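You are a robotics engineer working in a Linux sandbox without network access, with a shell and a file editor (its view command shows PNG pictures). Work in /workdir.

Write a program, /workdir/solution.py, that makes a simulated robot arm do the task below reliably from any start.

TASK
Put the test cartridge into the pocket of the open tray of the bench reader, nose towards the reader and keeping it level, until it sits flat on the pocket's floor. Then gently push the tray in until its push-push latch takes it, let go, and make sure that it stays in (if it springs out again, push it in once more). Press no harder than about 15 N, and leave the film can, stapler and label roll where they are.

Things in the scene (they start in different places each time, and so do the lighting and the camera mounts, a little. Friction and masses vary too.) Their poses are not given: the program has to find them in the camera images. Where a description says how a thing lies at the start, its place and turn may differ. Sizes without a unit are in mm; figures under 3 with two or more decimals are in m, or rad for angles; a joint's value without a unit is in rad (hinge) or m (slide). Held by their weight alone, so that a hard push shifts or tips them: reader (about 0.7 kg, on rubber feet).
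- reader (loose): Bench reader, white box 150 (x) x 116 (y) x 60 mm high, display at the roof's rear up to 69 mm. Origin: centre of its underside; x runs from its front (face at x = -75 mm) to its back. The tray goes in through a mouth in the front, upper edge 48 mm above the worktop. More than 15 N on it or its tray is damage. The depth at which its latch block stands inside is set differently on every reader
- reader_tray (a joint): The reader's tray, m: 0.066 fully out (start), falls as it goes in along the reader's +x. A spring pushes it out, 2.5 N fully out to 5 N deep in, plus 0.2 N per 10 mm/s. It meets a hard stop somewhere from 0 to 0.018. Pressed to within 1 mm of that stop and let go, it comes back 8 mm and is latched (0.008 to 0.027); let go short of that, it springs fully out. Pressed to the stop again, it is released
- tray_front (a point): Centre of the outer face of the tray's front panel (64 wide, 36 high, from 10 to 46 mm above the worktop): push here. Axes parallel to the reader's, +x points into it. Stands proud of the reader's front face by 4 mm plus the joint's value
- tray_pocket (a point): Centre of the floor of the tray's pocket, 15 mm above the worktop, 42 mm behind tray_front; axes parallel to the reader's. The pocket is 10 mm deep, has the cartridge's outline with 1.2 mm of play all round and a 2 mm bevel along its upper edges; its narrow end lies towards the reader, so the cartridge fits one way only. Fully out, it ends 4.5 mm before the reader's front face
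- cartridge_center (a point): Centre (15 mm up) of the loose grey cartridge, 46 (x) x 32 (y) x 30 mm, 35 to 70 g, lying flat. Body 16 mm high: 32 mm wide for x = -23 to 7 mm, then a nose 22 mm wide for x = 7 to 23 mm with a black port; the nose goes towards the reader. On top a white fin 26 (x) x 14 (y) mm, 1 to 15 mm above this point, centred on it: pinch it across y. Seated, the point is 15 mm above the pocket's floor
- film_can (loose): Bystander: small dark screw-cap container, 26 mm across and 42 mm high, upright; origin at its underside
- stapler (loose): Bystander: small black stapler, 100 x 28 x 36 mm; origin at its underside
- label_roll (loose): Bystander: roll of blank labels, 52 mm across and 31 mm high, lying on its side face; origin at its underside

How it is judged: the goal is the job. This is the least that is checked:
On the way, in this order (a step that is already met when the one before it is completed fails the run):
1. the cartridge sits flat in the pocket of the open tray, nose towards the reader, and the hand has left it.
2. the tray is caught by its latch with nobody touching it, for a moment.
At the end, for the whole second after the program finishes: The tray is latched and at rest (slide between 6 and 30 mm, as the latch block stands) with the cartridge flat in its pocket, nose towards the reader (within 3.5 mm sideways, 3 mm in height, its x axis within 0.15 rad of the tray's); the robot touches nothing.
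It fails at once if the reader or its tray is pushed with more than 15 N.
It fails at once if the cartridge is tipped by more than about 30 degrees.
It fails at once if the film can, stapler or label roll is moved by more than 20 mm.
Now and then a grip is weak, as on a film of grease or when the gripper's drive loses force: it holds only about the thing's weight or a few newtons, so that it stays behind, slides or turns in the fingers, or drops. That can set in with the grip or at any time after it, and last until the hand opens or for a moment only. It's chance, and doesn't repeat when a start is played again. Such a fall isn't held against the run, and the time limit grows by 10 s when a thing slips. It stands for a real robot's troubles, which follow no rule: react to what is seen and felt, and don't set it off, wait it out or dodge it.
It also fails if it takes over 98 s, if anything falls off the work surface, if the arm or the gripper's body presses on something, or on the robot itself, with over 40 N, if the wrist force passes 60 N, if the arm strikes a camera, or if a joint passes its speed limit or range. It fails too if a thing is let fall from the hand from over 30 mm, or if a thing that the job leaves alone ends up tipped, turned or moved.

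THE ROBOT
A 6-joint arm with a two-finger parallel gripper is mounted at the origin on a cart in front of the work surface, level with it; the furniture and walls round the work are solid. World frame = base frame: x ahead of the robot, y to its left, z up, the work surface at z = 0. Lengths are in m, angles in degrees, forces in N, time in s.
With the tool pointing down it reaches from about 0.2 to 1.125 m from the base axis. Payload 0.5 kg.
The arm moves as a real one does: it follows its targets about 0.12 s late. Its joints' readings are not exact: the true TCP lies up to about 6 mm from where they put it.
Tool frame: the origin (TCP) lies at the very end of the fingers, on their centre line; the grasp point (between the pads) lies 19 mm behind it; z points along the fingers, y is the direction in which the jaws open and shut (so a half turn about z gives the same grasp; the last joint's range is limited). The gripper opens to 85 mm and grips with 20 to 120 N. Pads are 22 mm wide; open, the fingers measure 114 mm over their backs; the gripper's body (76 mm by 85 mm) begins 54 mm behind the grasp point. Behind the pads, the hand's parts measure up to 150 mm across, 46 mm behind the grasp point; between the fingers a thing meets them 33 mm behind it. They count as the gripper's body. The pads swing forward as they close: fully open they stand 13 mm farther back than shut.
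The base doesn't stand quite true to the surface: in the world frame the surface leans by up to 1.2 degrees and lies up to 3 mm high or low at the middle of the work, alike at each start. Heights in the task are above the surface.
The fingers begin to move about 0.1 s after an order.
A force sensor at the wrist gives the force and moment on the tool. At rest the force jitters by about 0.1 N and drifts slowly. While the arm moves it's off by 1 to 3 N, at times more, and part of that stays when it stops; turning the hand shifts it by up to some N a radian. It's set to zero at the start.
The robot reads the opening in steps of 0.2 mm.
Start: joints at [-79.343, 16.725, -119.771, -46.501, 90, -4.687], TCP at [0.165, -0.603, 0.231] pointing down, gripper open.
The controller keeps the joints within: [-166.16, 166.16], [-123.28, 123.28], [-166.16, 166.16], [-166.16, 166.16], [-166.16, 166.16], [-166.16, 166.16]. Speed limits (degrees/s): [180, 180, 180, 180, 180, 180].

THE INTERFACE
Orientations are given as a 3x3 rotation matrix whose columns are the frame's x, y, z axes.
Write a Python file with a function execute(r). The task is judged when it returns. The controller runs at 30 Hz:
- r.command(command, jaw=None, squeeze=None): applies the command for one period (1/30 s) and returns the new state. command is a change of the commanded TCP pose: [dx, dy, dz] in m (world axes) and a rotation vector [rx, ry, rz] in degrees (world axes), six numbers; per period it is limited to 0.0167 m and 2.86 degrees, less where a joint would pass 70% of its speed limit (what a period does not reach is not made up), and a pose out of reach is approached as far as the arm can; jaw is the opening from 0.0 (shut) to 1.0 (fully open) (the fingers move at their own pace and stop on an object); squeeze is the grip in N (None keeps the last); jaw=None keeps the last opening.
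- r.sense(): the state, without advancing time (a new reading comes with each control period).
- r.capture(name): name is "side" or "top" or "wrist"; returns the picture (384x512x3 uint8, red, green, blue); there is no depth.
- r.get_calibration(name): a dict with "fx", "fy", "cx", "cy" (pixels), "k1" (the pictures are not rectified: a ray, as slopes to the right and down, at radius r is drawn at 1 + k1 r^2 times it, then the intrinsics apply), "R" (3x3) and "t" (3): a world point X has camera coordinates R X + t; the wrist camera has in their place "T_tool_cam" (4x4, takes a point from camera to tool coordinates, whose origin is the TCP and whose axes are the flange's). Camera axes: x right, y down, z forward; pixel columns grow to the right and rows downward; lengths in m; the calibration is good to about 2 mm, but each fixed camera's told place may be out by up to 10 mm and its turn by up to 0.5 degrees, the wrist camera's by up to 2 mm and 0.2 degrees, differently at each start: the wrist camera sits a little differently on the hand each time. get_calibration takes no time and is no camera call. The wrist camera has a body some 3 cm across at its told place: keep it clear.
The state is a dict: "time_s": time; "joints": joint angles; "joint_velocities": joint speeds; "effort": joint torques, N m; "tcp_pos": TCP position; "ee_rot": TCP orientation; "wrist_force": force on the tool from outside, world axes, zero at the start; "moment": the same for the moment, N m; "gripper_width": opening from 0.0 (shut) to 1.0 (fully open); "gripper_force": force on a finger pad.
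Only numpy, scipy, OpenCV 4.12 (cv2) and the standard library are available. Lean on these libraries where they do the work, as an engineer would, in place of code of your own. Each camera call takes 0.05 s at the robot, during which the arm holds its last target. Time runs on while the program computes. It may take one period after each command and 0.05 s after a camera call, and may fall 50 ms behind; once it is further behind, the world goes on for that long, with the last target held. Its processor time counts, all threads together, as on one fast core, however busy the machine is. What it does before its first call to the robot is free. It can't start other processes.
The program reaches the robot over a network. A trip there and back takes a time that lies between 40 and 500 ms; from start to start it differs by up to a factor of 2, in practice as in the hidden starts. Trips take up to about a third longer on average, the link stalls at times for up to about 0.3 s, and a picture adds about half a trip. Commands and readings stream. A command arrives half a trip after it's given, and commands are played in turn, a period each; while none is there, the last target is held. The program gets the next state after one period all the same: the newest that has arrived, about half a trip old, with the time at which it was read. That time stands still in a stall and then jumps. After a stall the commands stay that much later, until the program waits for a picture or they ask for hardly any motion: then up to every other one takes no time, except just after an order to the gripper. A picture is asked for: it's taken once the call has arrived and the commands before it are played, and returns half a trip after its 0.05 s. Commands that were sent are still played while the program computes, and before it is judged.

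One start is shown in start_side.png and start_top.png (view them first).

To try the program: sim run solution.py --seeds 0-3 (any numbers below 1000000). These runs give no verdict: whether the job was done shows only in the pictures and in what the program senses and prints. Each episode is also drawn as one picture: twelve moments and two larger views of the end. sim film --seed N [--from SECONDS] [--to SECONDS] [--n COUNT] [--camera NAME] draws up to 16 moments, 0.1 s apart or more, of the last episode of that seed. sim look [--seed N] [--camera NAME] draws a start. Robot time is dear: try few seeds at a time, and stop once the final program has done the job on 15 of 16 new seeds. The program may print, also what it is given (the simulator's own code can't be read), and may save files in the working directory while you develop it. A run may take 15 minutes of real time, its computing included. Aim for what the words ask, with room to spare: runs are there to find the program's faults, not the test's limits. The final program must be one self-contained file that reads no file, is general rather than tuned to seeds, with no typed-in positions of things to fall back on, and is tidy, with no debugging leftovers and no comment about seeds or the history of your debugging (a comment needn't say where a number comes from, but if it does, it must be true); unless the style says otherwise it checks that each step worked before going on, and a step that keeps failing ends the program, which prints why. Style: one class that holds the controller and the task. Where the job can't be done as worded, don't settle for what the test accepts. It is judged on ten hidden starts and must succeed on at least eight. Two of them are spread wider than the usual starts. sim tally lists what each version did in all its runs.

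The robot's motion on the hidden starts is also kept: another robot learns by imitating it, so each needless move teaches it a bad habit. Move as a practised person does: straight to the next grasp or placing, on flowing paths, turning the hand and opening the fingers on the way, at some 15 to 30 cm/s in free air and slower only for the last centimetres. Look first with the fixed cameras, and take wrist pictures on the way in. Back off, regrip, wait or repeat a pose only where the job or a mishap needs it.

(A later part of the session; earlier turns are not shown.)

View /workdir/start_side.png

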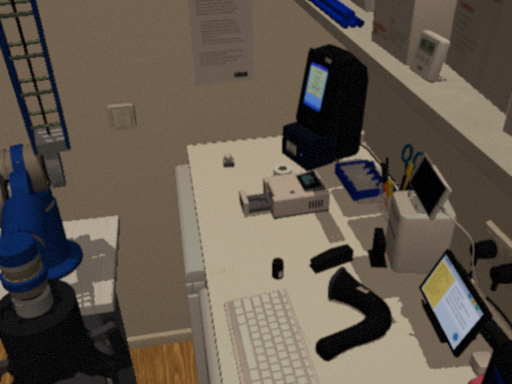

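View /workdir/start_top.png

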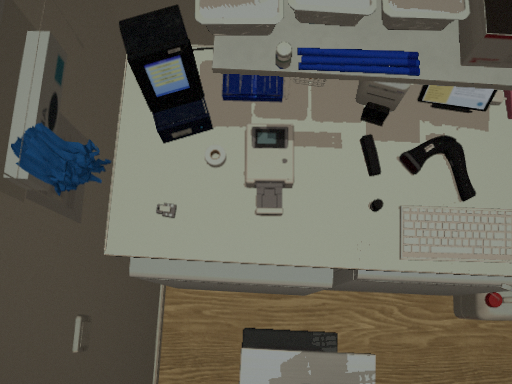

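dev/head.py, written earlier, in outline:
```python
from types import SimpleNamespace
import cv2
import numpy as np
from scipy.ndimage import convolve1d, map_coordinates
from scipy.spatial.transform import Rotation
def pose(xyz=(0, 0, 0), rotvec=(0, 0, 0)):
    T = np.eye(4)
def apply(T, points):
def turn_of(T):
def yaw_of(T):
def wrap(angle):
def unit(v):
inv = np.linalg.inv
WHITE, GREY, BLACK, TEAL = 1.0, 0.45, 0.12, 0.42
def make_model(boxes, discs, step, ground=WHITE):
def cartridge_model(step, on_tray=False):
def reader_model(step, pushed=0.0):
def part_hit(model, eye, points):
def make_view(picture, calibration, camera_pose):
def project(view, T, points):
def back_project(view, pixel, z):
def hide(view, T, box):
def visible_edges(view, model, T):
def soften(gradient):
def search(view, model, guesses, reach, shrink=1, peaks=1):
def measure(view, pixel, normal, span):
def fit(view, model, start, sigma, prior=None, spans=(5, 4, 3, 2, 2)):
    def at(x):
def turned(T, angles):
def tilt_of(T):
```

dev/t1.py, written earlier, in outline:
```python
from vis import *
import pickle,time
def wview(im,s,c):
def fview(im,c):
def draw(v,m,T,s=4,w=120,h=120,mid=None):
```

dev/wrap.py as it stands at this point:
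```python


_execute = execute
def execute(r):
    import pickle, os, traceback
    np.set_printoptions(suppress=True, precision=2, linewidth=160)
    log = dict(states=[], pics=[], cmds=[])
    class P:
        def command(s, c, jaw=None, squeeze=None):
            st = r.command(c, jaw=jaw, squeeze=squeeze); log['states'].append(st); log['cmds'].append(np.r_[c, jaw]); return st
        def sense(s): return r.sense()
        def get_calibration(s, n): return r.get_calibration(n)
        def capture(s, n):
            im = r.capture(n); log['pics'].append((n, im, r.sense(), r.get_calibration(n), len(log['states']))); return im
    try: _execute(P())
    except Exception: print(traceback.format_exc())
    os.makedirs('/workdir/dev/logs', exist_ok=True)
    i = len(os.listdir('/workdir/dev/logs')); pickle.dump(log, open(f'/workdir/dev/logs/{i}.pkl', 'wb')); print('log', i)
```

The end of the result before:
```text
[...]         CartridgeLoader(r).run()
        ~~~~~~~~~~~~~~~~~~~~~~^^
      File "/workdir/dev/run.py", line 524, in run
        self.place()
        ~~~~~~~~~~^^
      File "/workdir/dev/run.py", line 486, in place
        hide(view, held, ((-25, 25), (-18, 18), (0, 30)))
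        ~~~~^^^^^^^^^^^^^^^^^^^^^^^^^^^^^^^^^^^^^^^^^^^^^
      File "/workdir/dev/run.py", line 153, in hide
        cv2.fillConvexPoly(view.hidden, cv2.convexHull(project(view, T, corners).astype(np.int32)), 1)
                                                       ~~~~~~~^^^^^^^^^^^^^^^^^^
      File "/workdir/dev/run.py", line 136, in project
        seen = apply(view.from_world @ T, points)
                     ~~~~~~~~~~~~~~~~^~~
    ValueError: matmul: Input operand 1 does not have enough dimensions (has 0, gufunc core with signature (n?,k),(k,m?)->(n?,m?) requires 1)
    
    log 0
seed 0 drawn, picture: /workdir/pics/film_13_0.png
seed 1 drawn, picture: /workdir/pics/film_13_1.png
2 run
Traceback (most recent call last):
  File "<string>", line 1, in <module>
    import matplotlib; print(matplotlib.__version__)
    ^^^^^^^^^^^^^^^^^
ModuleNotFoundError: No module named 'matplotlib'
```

```bash
cd /workdir/dev; cat > pl.py <<'E'
import pickle,numpy as np,cv2,sys
def load(i): return pickle.load(open(f'logs/{i}.pkl','rb'))
def plot(series,w=1600,h=220):
    out=[]
    for name,t,Y in series:
        Y=np.array(Y).reshape(len(t),-1); im=np.full((h,w,3),255,np.uint8); lo,hi=Y.min(),Y.max()+1e-6
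        for k in range(Y.shape[1]):
            p=np.c_[50+(t-t.min())/np.ptp(t)*(w-60),h-20-(Y[:,k]-lo)/(hi-lo)*(h-30)]
            cv2.polylines(im,[p.astype(np.int32)],False,[(0,0,255),(0,150,0),(255,0,0)][k%3],1,cv2.LINE_AA)
        for v in np.linspace(lo,hi,5): cv2.putText(im,f'{v:.1f}',(0,int(h-20-(v-lo)/(hi-lo)*(h-30))+4),0,.4,(0,0,0))
        for v in np.linspace(t.min(),t.max(),15): cv2.putText(im,f'{v:.1f}',(int(40+(v-t.min())/np.ptp(t)*(w-60)),h-4),0,.4,(0,0,0))
        cv2.putText(im,name,(60,14),0,.5,(0,0,0)); out.append(im)
    return np.vstack(out)
def arr(L,k): return np.array([s[k] for s in L['states']])
def overview(i):
    L=load(i); t=arr(L,'time_s'); p=arr(L,'tcp_pos')*1e3
    return plot([('F',t,arr(L,'wrist_force')),('z',t,np.minimum(p[:,2],120)),('width,gripF',t,np.c_[arr(L,'gripper_width')*85,arr(L,'gripper_force')])])
def pics(ids):
    ims=[p[1][...,::-1] for i in ids for p in load(i)['pics'] if p[0]=='wrist']; ims+=[ims[0]*0]*(-len(ims)%4)
    return cv2.convertScaleAbs(np.vstack([np.hstack(ims[i:i+4]) for i in range(0,len(ims),4)]),alpha=1.3)
if __name__=='__main__':
    ids=[int(a) for a in sys.argv[1:]]
    cv2.imwrite('m.png',np.vstack([overview(i) for i in ids])); cv2.imwrite('m2.png',pics(ids))
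E
python3 pl.py 1 0
```

View /workdir/dev/m.png

View /workdir/dev/m2.png

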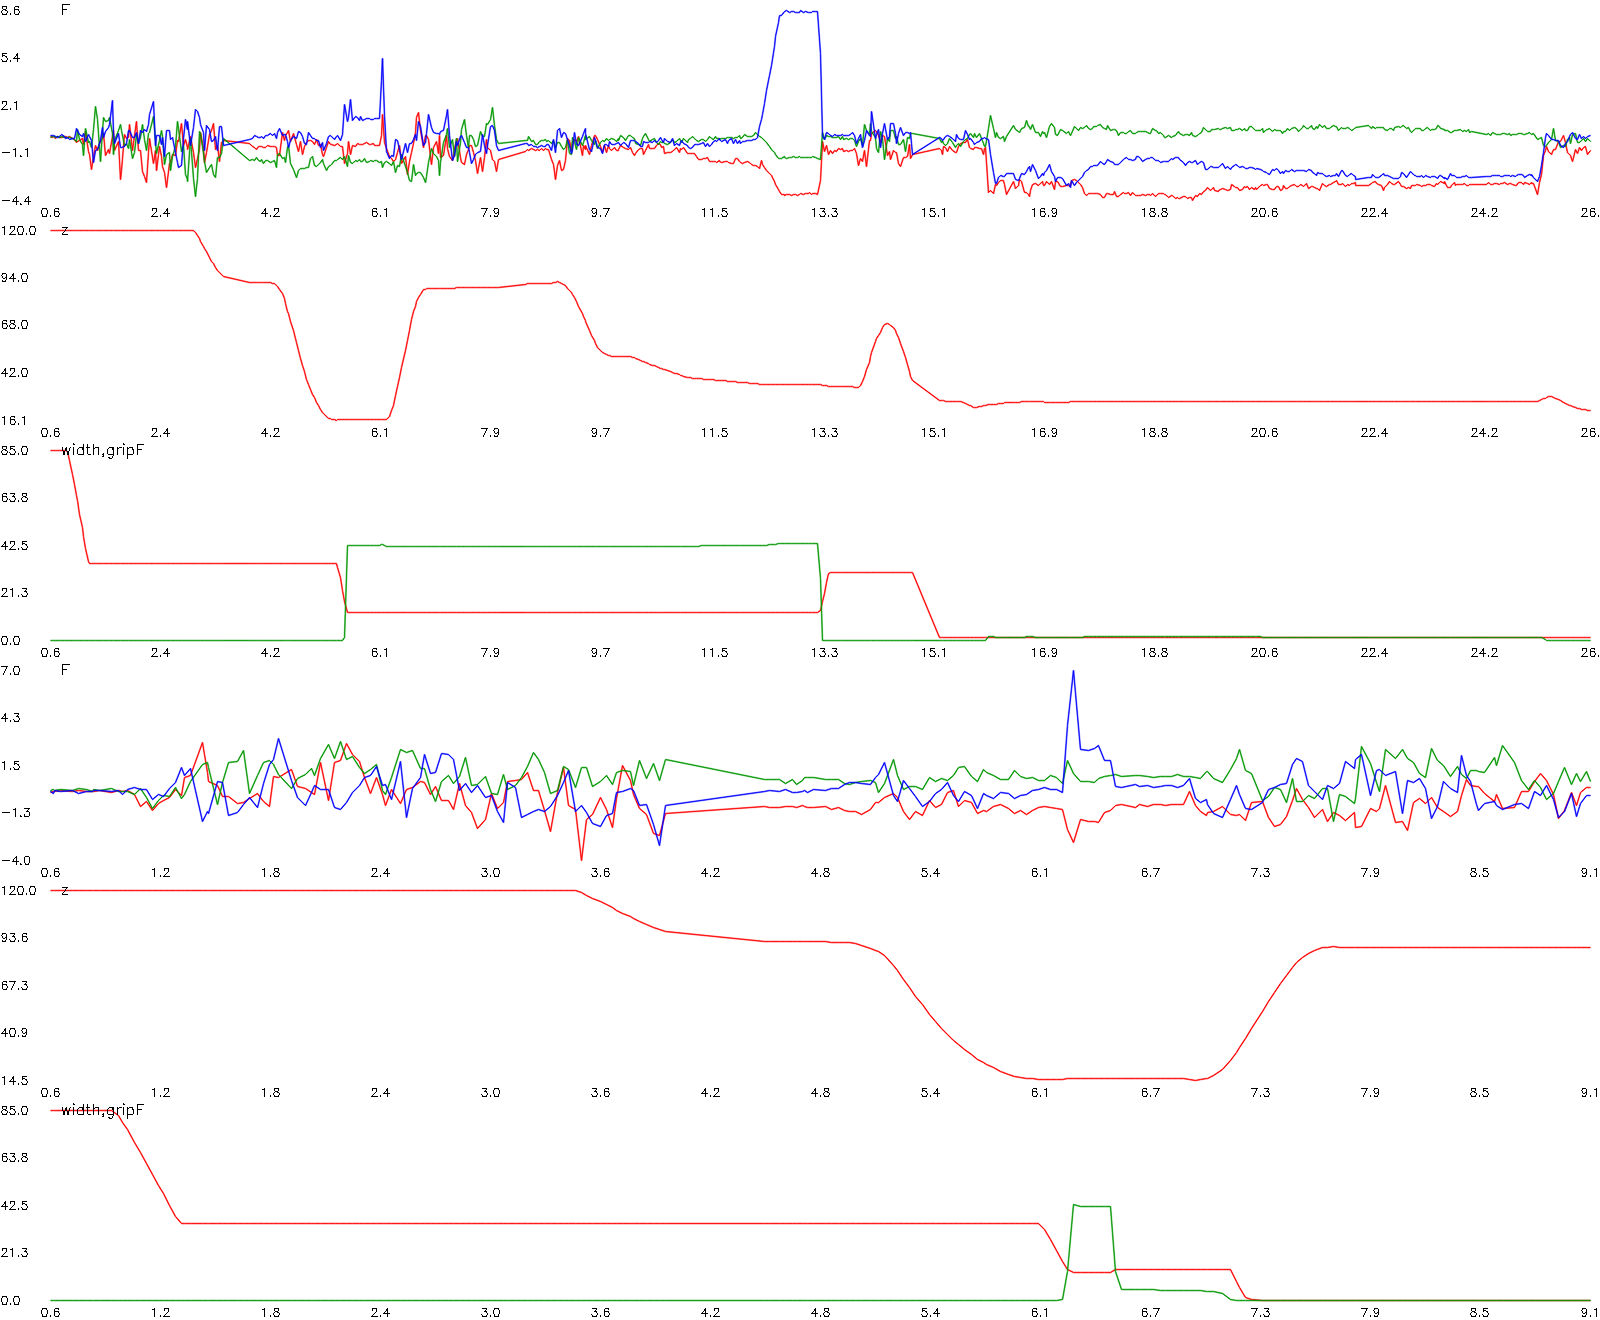

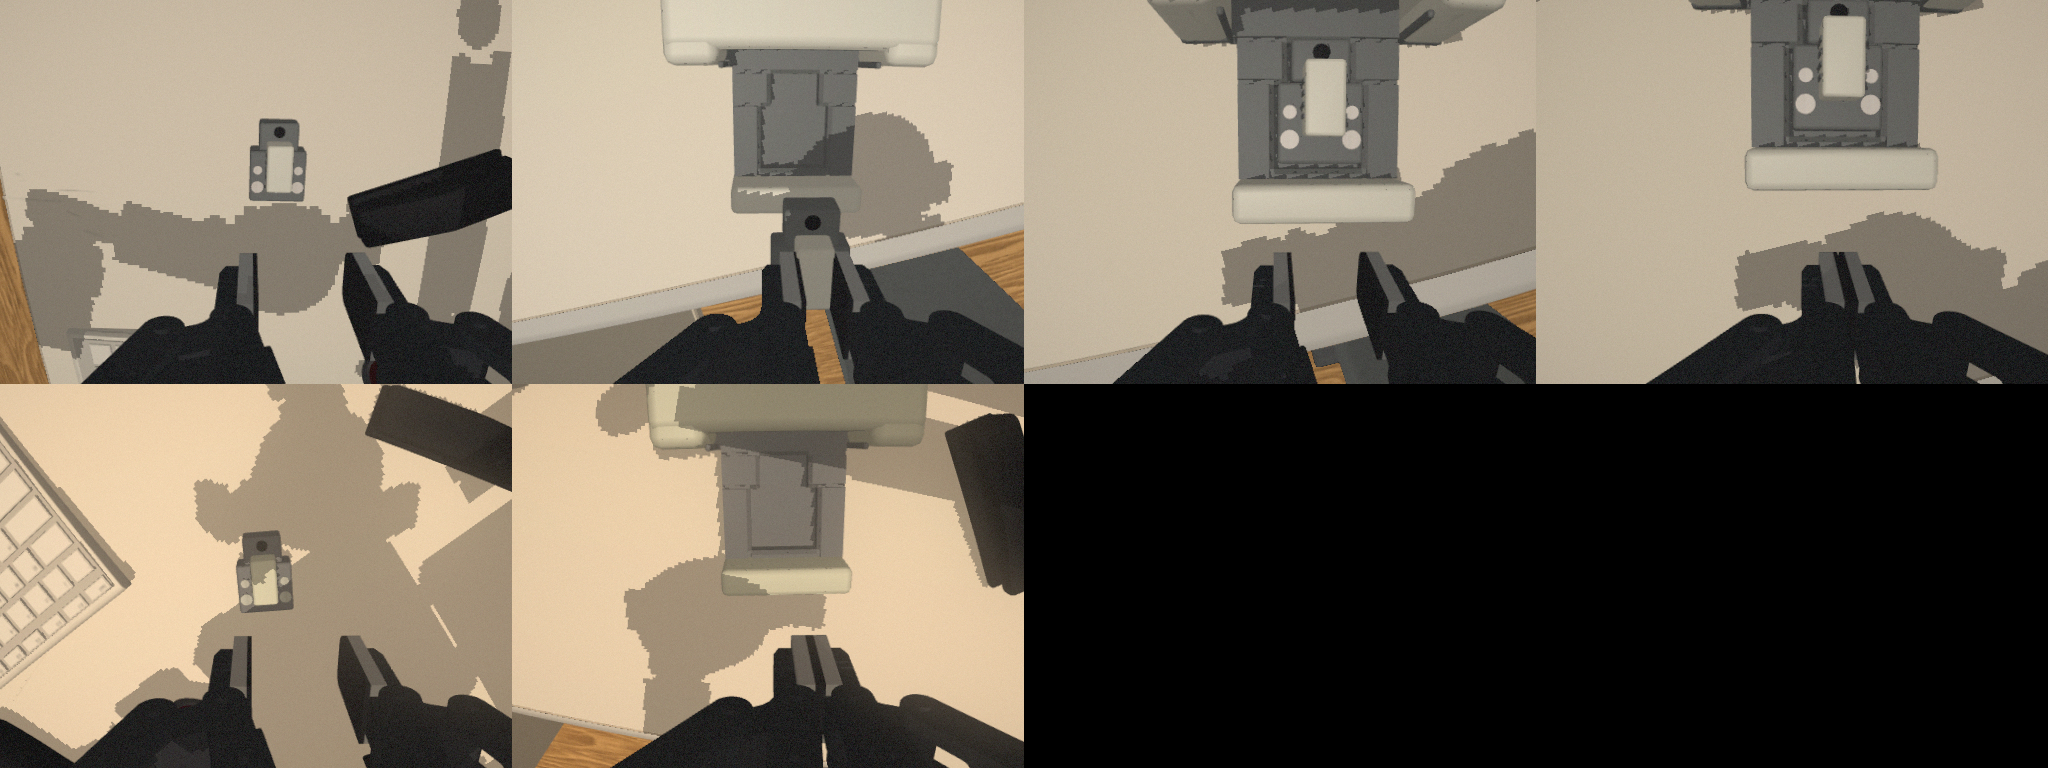

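```bash
cd /workdir/dev; cat > t3.py <<'E'
from pl import *
from head import *
from t1 import wview,draw,show
np.set_printoptions(suppress=True,precision=2,linewidth=160)
L=load(1); t=arr(L,'time_s'); p=arr(L,'tcp_pos')*1e3; F=arr(L,'wrist_force'); C=np.cumsum(np.array(L['cmds'])[:,:3],0)*1e3+L['pics'][0][2]['tcp_pos']*1e3
for n,im,s,c,k in L['pics'][1:]:
    print(k,'pic',s['time_s'],s['tcp_pos']*1e3-C[k-1],s['joint_velocities'])
    for j in range(k-1,min(k+12,len(t)),2): print('   ',t[j],p[j]-C[k-1])
d=np.array([np.cos(-.24),np.sin(-.24),0])
for j in range(L['pics'][3][4],len(t),6): print(t[j],round((p[j]-[439.7,128.7,0])@d,2),round((C[j]-[439.7,128.7,0])@d,2),round(p[j,2],2),round(-F[j]@d,2),round(F[j,2],2))
for j in range(len(t)):
    if 10<t[j]<13.5 and j%3==0: print(t[j],p[j],C[j],F[j])
n,im,s,c,k=L['pics'][3]; v=wview(im,s,c); m=reader_model(2)
T0=pose((439.7,128.66,0),(0,0,-13.9)); T,q=fit(v,m,T0,(20,20,10,.7,.7,10)); print(show(T),q)
cm=cartridge_model(1.2,True); T2,q=fit(v,cm,T0@pose((0,0,15)),(3,3,5,3,3,5));print(show(T2),q)
cv2.imwrite('m.png',np.hstack([draw(v,m,T0,3,220,260),draw(v,m,T,3,220,260),draw(v,cm,T2,3,220,260)]))
E
python3 t3.py; cd ..; sim film --seed 0 --from 13 --to 27 --n 12 --camera side
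```

View /workdir/dev/m.png

```text
87 pic 3.875 [-0.54 -1.3   1.62] [ 0.1   0.57  0.39 -0.18  0.11 -0.05]
    3.4833 [-7.61 -7.24  4.77]
    3.95 [-0.34 -1.24  1.41]
    4.0167 [-0.21 -1.17  1.29]
    4.0833 [-0.11 -1.09  1.21]
    4.1417 [-0.04 -1.02  1.17]
    4.2083 [ 0.03 -0.94  1.11]
    4.2833 [ 0.26 -0.78  0.84]
211 pic 8.425 [-0.33 -1.15  0.52] [ 0.01 -0.46  0.01 -0.39 -0.08  0.12]
    8.0167 [ 1.06 -6.1  -1.27]
    8.4917 [-0.19 -1.15  0.75]
    8.5583 [-0.09 -1.15  0.91]
    8.6167 [-0.03 -1.15  1.01]
    8.6833 [ 0.02 -1.15  1.08]
    8.75 [ 0.03 -1.15  1.1 ]
    8.8083 [ 0.04 -1.15  1.1 ]
404 pic 15.2417 [-0.65 -1.4   2.34] [ 0.4   0.95  0.01 -0.09  0.02  0.08]
    14.8417 [ 1.67 -1.37 12.85]
    15.3167 [-0.88 -1.28  1.97]
    15.3583 [-0.76 -1.17  1.79]
    15.4167 [-0.44 -1.01  1.59]
    15.5083 [-0.17 -0.86  1.37]
    15.575 [ 0.17 -0.84  1.34]
    15.6417 [ 1.2  -0.54  1.34]
727 pic 26.3917 [ 0.17 -0.79  1.16] [ 0.   -0.   -0.04 -0.03 -0.06 -0.03]
    26.0167 [ 0.84 -0.93  1.23]
15.2833 -65.49 -65.05 26.87 0.76 -0.08
15.45 -65.13 -59.05 26.24 0.65 -0.0
15.6833 -63.11 -53.05 25.74 0.3 -0.24
15.8667 -59.47 -47.05 22.98 0.79 -0.58
16.05 -52.98 -41.05 24.05 0.59 -0.17
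16.2667 -46.75 -35.05 24.92 3.04 -2.8
16.4 -41.82 -29.05 25.49 3.83 -2.52
16.6833 -33.6 -24.05 25.98 3.89 -2.63
16.8667 -28.93 -18.05 25.92 3.17 -2.35
17.0583 -22.99 -12.05 25.91 3.01 -2.36
17.2833 -16.26 -8.65 25.9 3.42 -2.81
17.4667 -10.77 -7.85 25.92 3.01 -3.05
17.6833 -8.1 -7.05 26.02 3.93 -2.44
17.8833 -7.48 -6.25 25.98 3.93 -1.99
18.0667 -6.66 -5.45 25.96 3.95 -1.61
18.2667 -5.81 -4.65 25.95 3.92 -1.77
18.475 -4.96 -3.85 25.94 3.79 -1.67
18.6833 -4.13 -3.05 25.93 4.04 -1.59
18.8667 -3.4 -2.25 25.93 4.04 -1.69
19.0667 -2.6 -1.45 25.92 4.05 -1.72
19.25 -1.87 -0.65 25.92 4.2 -1.59
19.4667 -1.01 0.15 25.92 4.24 -1.77
19.675 -0.07 0.95 25.94 3.69 -2.26
19.8833 0.81 1.75 25.94 3.8 -2.15
20.0833 1.54 2.55 25.94 3.66 -2.28
20.2833 2.31 3.35 25.93 3.62 -2.06
20.4833 3.1 4.15 25.93 3.6 -2.21
20.675 3.87 4.95 25.93 3.3 -2.49
20.8833 4.7 5.75 25.93 3.41 -2.32
21.0667 5.44 6.55 25.93 3.4 -2.4
21.2667 6.24 7.35 25.93 3.38 -2.32
21.4667 7.04 8.15 25.93 3.49 -2.53
21.675 7.87 8.95 25.93 3.48 -2.75
21.875 8.67 9.75 25.93 3.31 -2.77
22.0833 9.5 10.55 25.93 3.25 -2.56
22.15 9.77 11.22 25.93 3.43 -2.95
22.475 10.91 11.62 25.95 3.12 -2.82
22.6833 11.34 12.42 25.94 3.33 -2.68
22.8833 11.89 13.22 25.94 3.32 -2.72
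23.075 12.66 14.02 25.94 3.35 -2.5
23.2667 13.44 14.82 25.93 3.39 -2.78
23.4833 14.3 14.95 25.93 3.25 -2.85
23.6583 15.0 14.95 25.94 3.46 -2.95
23.8833 15.33 14.95 25.96 3.3 -2.83
24.0583 15.33 14.95 25.95 3.3 -2.79
24.0583 15.33 14.95 25.95 3.3 -2.79
24.4667 15.33 14.95 25.95 3.19 -2.68
24.6833 15.33 14.65 25.96 3.17 -2.71
24.8833 15.33 11.7 25.96 3.13 -2.62
25.0583 15.33 6.11 25.96 3.15 -2.61
25.275 15.87 0.21 28.0 0.75 -0.05
25.45 10.18 -5.54 28.08 0.84 -0.29
25.675 0.44 -9.08 24.22 1.17 -0.05
25.875 -6.08 -9.62 22.06 0.86 -0.15
10.1083 [440.38 128.76  50.72] [439.16 129.53  46.1 ] [-0.84 -0.31 -0.5 ]
10.2167 [440.01 128.7   50.4 ] [439.17 129.53  44.9 ] [-1.12 -0.09 -0.29]
10.3167 [439.73 128.65  49.18] [439.18 129.54  43.7 ] [-0.9  -0.54 -0.49]
10.4083 [439.54 128.62  47.96] [439.19 129.54  42.5 ] [-1.22 -0.03 -0.35]
10.5083 [439.45 128.6   46.69] [439.21 129.54  41.3 ] [-0.81 -0.36 -0.37]
10.625 [439.4  128.59  45.22] [439.22 129.54  40.1 ] [-0.65 -0.41 -0.39]
10.7083 [439.38 128.59  44.2 ] [439.23 129.54  38.9 ] [-0.74 -0.46 -0.23]
10.8083 [439.37 128.59  43.03] [439.24 129.55  38.  ] [-1.12 -0.56 -0.36]
10.925 [439.37 128.59  41.68] [439.24 129.55  37.7 ] [-0.88 -0.44 -0.62]
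11.0167 [439.37 128.59  40.59] [439.25 129.55  37.4 ] [-0.85 -0.32 -0.43]
11.125 [439.35 128.58  39.43] [439.25 129.55  37.1 ] [-1.16 -0.4  -0.62]
11.2083 [439.36 128.59  38.99] [439.25 129.55  36.8 ] [-1.19 -0.02 -0.78]
11.3167 [439.38 128.6   38.68] [439.26 129.55  36.5 ] [-1.56 -0.34 -0.55]
11.425 [439.39 128.6   38.39] [439.26 129.55  36.2 ] [-1.51 -0.33 -0.69]
11.525 [439.39 128.61  38.1 ] [439.26 129.55  35.9 ] [-1.73 -0.16 -0.57]
11.6083 [439.41 128.67  37.86] [439.27 129.55  35.6 ] [-1.77 -0.15 -0.38]
11.7 [439.41 128.67  37.58] [439.27 129.55  35.3 ] [-1.79 -0.18 -0.35]
11.8083 [439.42 128.67  37.25] [439.27 129.55  35.  ] [-1.79 -0.09 -0.28]
11.9167 [439.42 128.68  36.92] [439.28 129.55  34.7 ] [-1.53 -0.09 -0.22]
12.0083 [439.42 128.68  36.64] [439.28 129.55  34.4 ] [-1.77 -0.18 -0.52]
12.1167 [439.43 128.68  36.31] [439.28 129.55  34.1 ] [-1.76 -0.01 -0.26]
12.2167 [439.43 128.68  36.01] [439.29 129.55  33.8 ] [-2.03  0.03 -0.2 ]
12.3167 [439.47 128.69  35.75] [439.29 129.55  33.5 ] [-2.2  -0.01  0.65]
12.4083 [439.47 128.67  35.66] [439.29 129.55  33.3 ] [-2.15 -0.29  2.24]
12.5167 [439.53 128.67  35.52] [439.29 129.55  33.3 ] [-2.66 -0.88  4.81]
12.625 [439.57 128.67  35.41] [439.29 129.55  33.3 ] [-3.63 -1.49  7.79]
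12.725 [439.53 128.67  35.32] [439.29 129.55  33.3 ] [-4.   -1.37  8.54]
12.8167 [439.53 128.66  35.31] [439.29 129.55  33.3 ] [-3.98 -1.46  8.42]
12.9167 [439.53 128.67  35.32] [439.29 129.55  33.3 ] [-3.99 -1.48  8.44]
12.9917 [439.53 128.67  35.32] [439.29 129.55  33.3 ] [-3.91 -1.48  8.61]
13.125 [439.53 128.67  35.32] [439.29 129.55  33.3 ] [-3.93 -1.48  8.48]
13.2 [439.53 128.67  35.32] [439.29 129.55  33.3 ] [-3.89 -1.41  8.52]
13.325 [439.53 128.66  35.3 ] [439.29 129.55  33.3 ] [-3.03 -1.6   5.68]
13.4167 [439.42 128.66  34.84] [439.29 129.55  33.3 ] [-0.65  0.06  0.28]
[438.18 129.2   -1.59 -13.67  -0.07  -0.45] 0.8703703703703703
[439.44 128.36  13.76 -14.12  -0.48   0.23] 0.7916666666666666
picture: /workdir/pics/part_0_0.png
```

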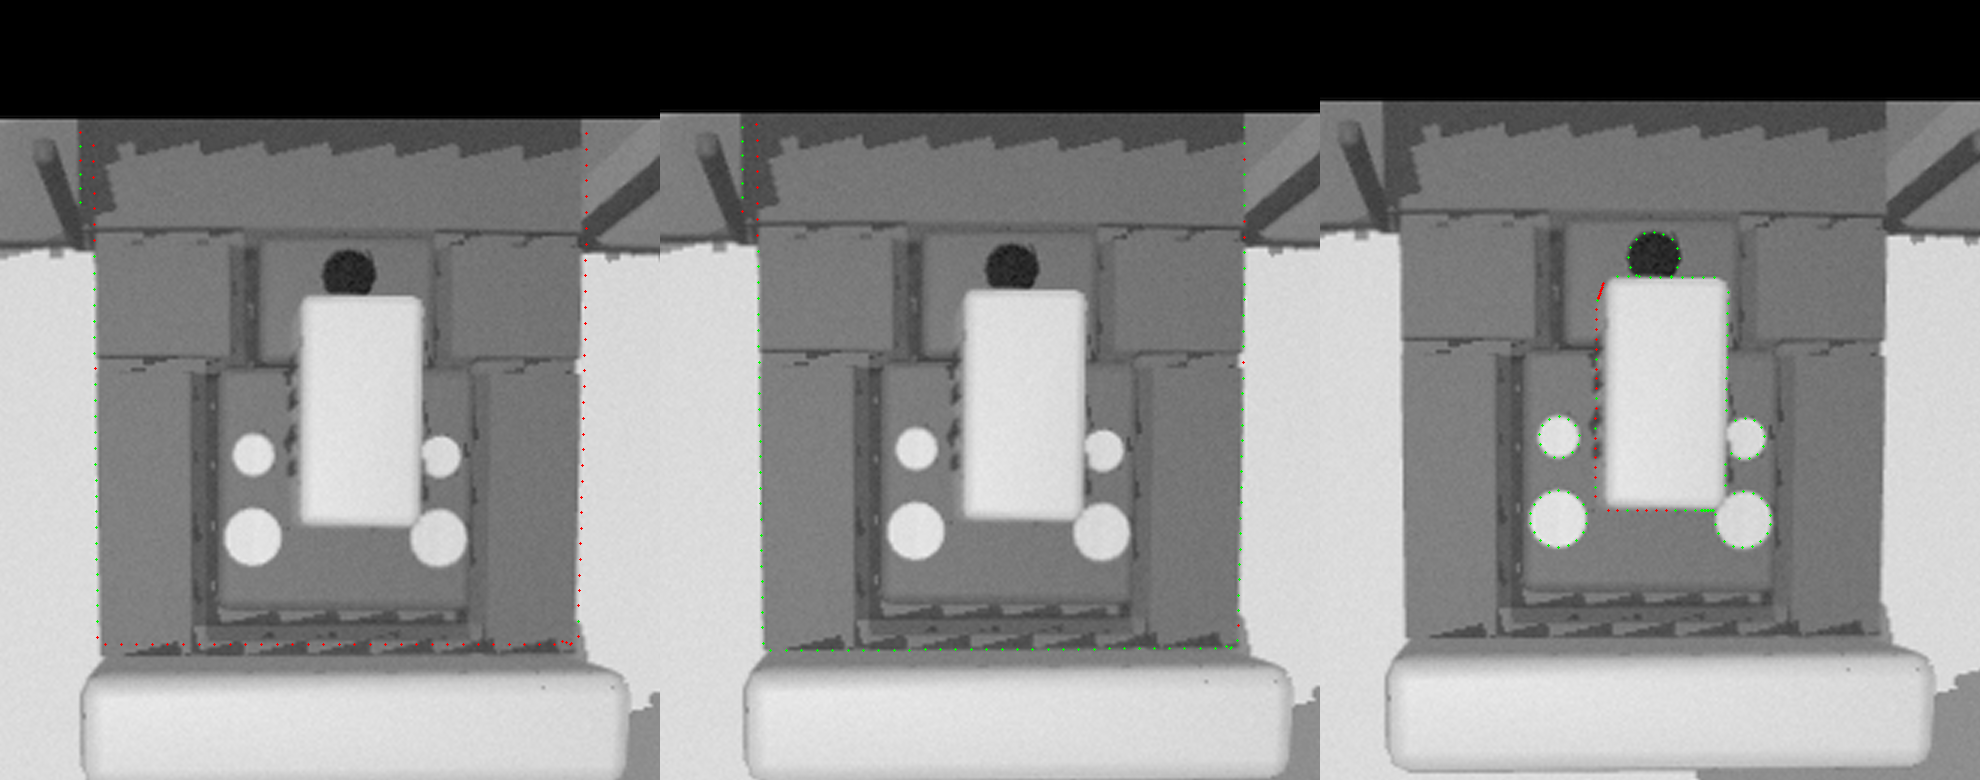

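View /workdir/pics/part_0_0.png

```bash
cd /workdir; sim film --seed 0 --from 15.4 --to 26.5 --n 12 --camera wrist; cd dev; python3 -c "
from pl import *
np.set_printoptions(suppress=True,precision=2,linewidth=160)
for i in (0,1):
    L=load(i); print(L['pics'][0][2]['time_s'],L['pics'][0][2]['tcp_pos']*1e3)
    for s in L['states'][:10]: print(s['time_s'],s['tcp_pos']*1e3)
for s in L['states'][410:450]: print(s['time_s'],s['tcp_pos']*1e3,s['wrist_force'],s['moment'],s['gripper_force'])
"
```

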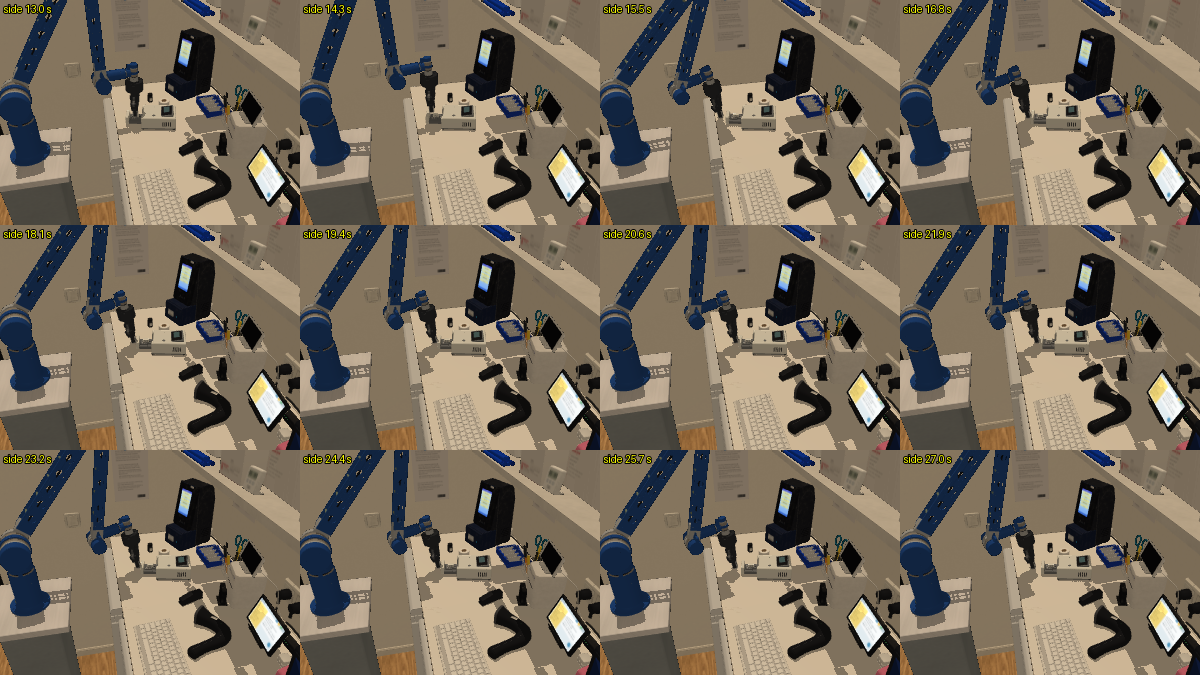

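```text
picture: /workdir/pics/part_1_0.png
0.325 [ 165.24 -601.88  230.13]
0.5917 [ 165.24 -601.89  230.13]
0.6083 [ 165.24 -601.89  230.13]
0.6167 [ 165.24 -601.89  230.14]
0.65 [ 165.24 -601.89  230.13]
0.7167 [ 165.24 -601.89  230.14]
0.75 [ 165.24 -601.89  230.14]
0.7917 [ 165.24 -601.89  230.14]
0.825 [ 165.24 -601.89  230.14]
0.8333 [ 165.24 -601.88  230.13]
0.8667 [ 165.24 -601.89  230.14]
0.2667 [ 165.24 -601.89  230.14]
0.6167 [ 165.24 -601.89  230.14]
0.65 [ 165.24 -601.89  230.14]
0.675 [ 165.24 -601.89  230.14]
0.7 [ 165.24 -601.89  230.14]
0.7417 [ 165.24 -601.89  230.14]
0.7667 [ 165.24 -601.89  230.13]
0.8 [ 165.24 -601.89  230.13]
0.85 [ 165.24 -601.89  230.13]
0.8667 [ 165.24 -601.88  230.13]
0.9 [ 165.24 -601.89  230.14]
15.45 [376.22 143.28  26.24] [-0.7  -0.15 -0.  ] [0.02 0.15 0.  ] 0.0
15.5083 [376.37 143.35  26.11] [-0.96 -0.4  -0.15] [0.02 0.14 0.01] 0.0
15.55 [376.5  143.31  26.07] [-1.13 -0.76 -0.39] [0.01 0.16 0.  ] 0.0
15.575 [376.7  143.38  26.08] [-1.08 -0.62  0.11] [0.01 0.16 0.  ] 0.0
15.6083 [377.11 143.49  26.08] [-0.71 -0.53 -0.14] [0.02 0.16 0.  ] 0.0
15.6417 [377.73 143.68  26.09] [-0.46 -0.71 -0.2 ] [ 0.01  0.16 -0.  ] 0.0
15.6833 [378.44 143.88  25.74] [-0.39 -0.35 -0.24] [0.02 0.15 0.01] 0.0
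15.7083 [378.74 143.97  25.31] [-0.44 -0.23  0.39] [0.02 0.14 0.  ] 0.0
15.7417 [379.2  143.96  24.72] [-0.21 -0.14  0.12] [0.02 0.16 0.01] 0.0
15.775 [379.81 143.79  24.16] [-0.74  0.12 -0.2 ] [0.03 0.15 0.01] 0.0
15.8 [380.32 143.57  23.75] [-0.82  0.19 -0.16] [0.03 0.16 0.01] 0.0
15.85 [381.46 142.99  23.07] [-0.9  -0.12 -0.44] [0.03 0.16 0.01] 0.0
15.8667 [381.92 142.78  22.98] [-0.77  0.2  -0.58] [0.02 0.16 0.01] 0.0
15.9 [382.95 142.36  22.96] [-0.74 -0.06 -0.43] [0.02 0.15 0.01] 0.0
15.95 [384.6  141.85  23.2 ] [-0.86  0.19 -0.38] [0.02 0.16 0.01] 0.0
15.9833 [385.76 141.5   23.45] [-0.84 -0.15 -0.15] [0.03 0.15 0.01] 0.0
16.0167 [386.94 141.15  23.75] [-1.26 -0.46 -0.18] [0.01 0.15 0.  ] 0.0
16.025 [387.23 141.06  23.82] [-0.82 -0.67 -0.11] [0.02 0.15 0.01] 0.0
16.05 [388.11 140.8   24.05] [-0.79 -0.72 -0.17] [0.02 0.15 0.01] 0.0
16.1 [389.4  140.44  24.33] [-3.83  0.53 -0.2 ] [0.15 0.71 0.01] 1.4905646676197648
16.1333 [389.93 140.23  24.38] [-3.73  1.39 -1.22] [0.32 0.72 0.05] 1.603083643130958
16.175 [390.87 139.76  24.5 ] [-3.94  0.53 -2.5 ] [0.18 0.77 0.02] 1.427306137047708
16.2083 [391.9  139.38  24.61] [-3.28 -0.1  -3.2 ] [0.16 0.72 0.01] 1.244040043093264
16.2333 [392.79 139.13  24.74] [-3.39  0.24 -3.24] [0.16 0.72 0.01] 1.2400219263508916
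16.2667 [394.05 138.83  24.92] [-3.15 -0.07 -2.8 ] [0.16 0.71 0.01] 1.2189845647662878
16.2917 [394.99 138.61  25.05] [-3.02 -0.17 -2.7 ] [0.15 0.7  0.02] 1.21138715185225
16.3417 [396.82 138.17  25.28] [-3.02  0.01 -2.72] [0.16 0.7  0.01] 1.2070015165954828
16.3667 [397.7  137.95  25.38] [-3.32 -0.39 -2.76] [0.16 0.71 0.01] 1.2074638903141022
16.4 [398.84 137.67  25.49] [-3.95 -0.05 -2.52] [0.16 0.7  0.02] 1.205995255149901
16.4 [398.84 137.67  25.49] [-3.95 -0.05 -2.52] [0.16 0.7  0.02] 1.205995255149901
16.4 [398.84 137.67  25.49] [-3.95 -0.05 -2.52] [0.16 0.7  0.02] 1.205995255149901
16.5083 [402.32 136.92  25.73] [-3.12  0.72 -2.56] [0.16 0.7  0.01] 1.2057999707758427
16.5417 [403.36 136.68  25.78] [-3.55  0.49 -2.96] [0.16 0.7  0.01] 1.2026876863092184
16.5833 [404.63 136.39  25.83] [-3.36  0.36 -3.03] [0.15 0.7  0.01] 1.192798912525177
16.6083 [405.35 136.24  25.89] [-2.97  0.27 -2.86] [0.15 0.68 0.02] 1.1684051994234324
16.6417 [406.12 136.09  25.96] [-3.12  0.54 -2.52] [0.15 0.68 0.01] 1.1649825051426888
16.6833 [406.87 135.92  25.98] [-3.85  0.62 -2.63] [0.16 0.7  0.02] 1.2150571262463927
16.7167 [407.47 135.76  25.94] [-3.84  1.08 -2.42] [0.17 0.75 0.01] 1.364219686947763
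16.75 [408.18 135.57  25.93] [-3.99  0.67 -2.1 ] [0.17 0.76 0.01] 1.4046102203428745
16.775 [408.78 135.41  25.92] [-4.11  0.64 -2.07] [0.16 0.74 0.01] 1.3931317767128348
```

View /workdir/pics/part_1_0.png

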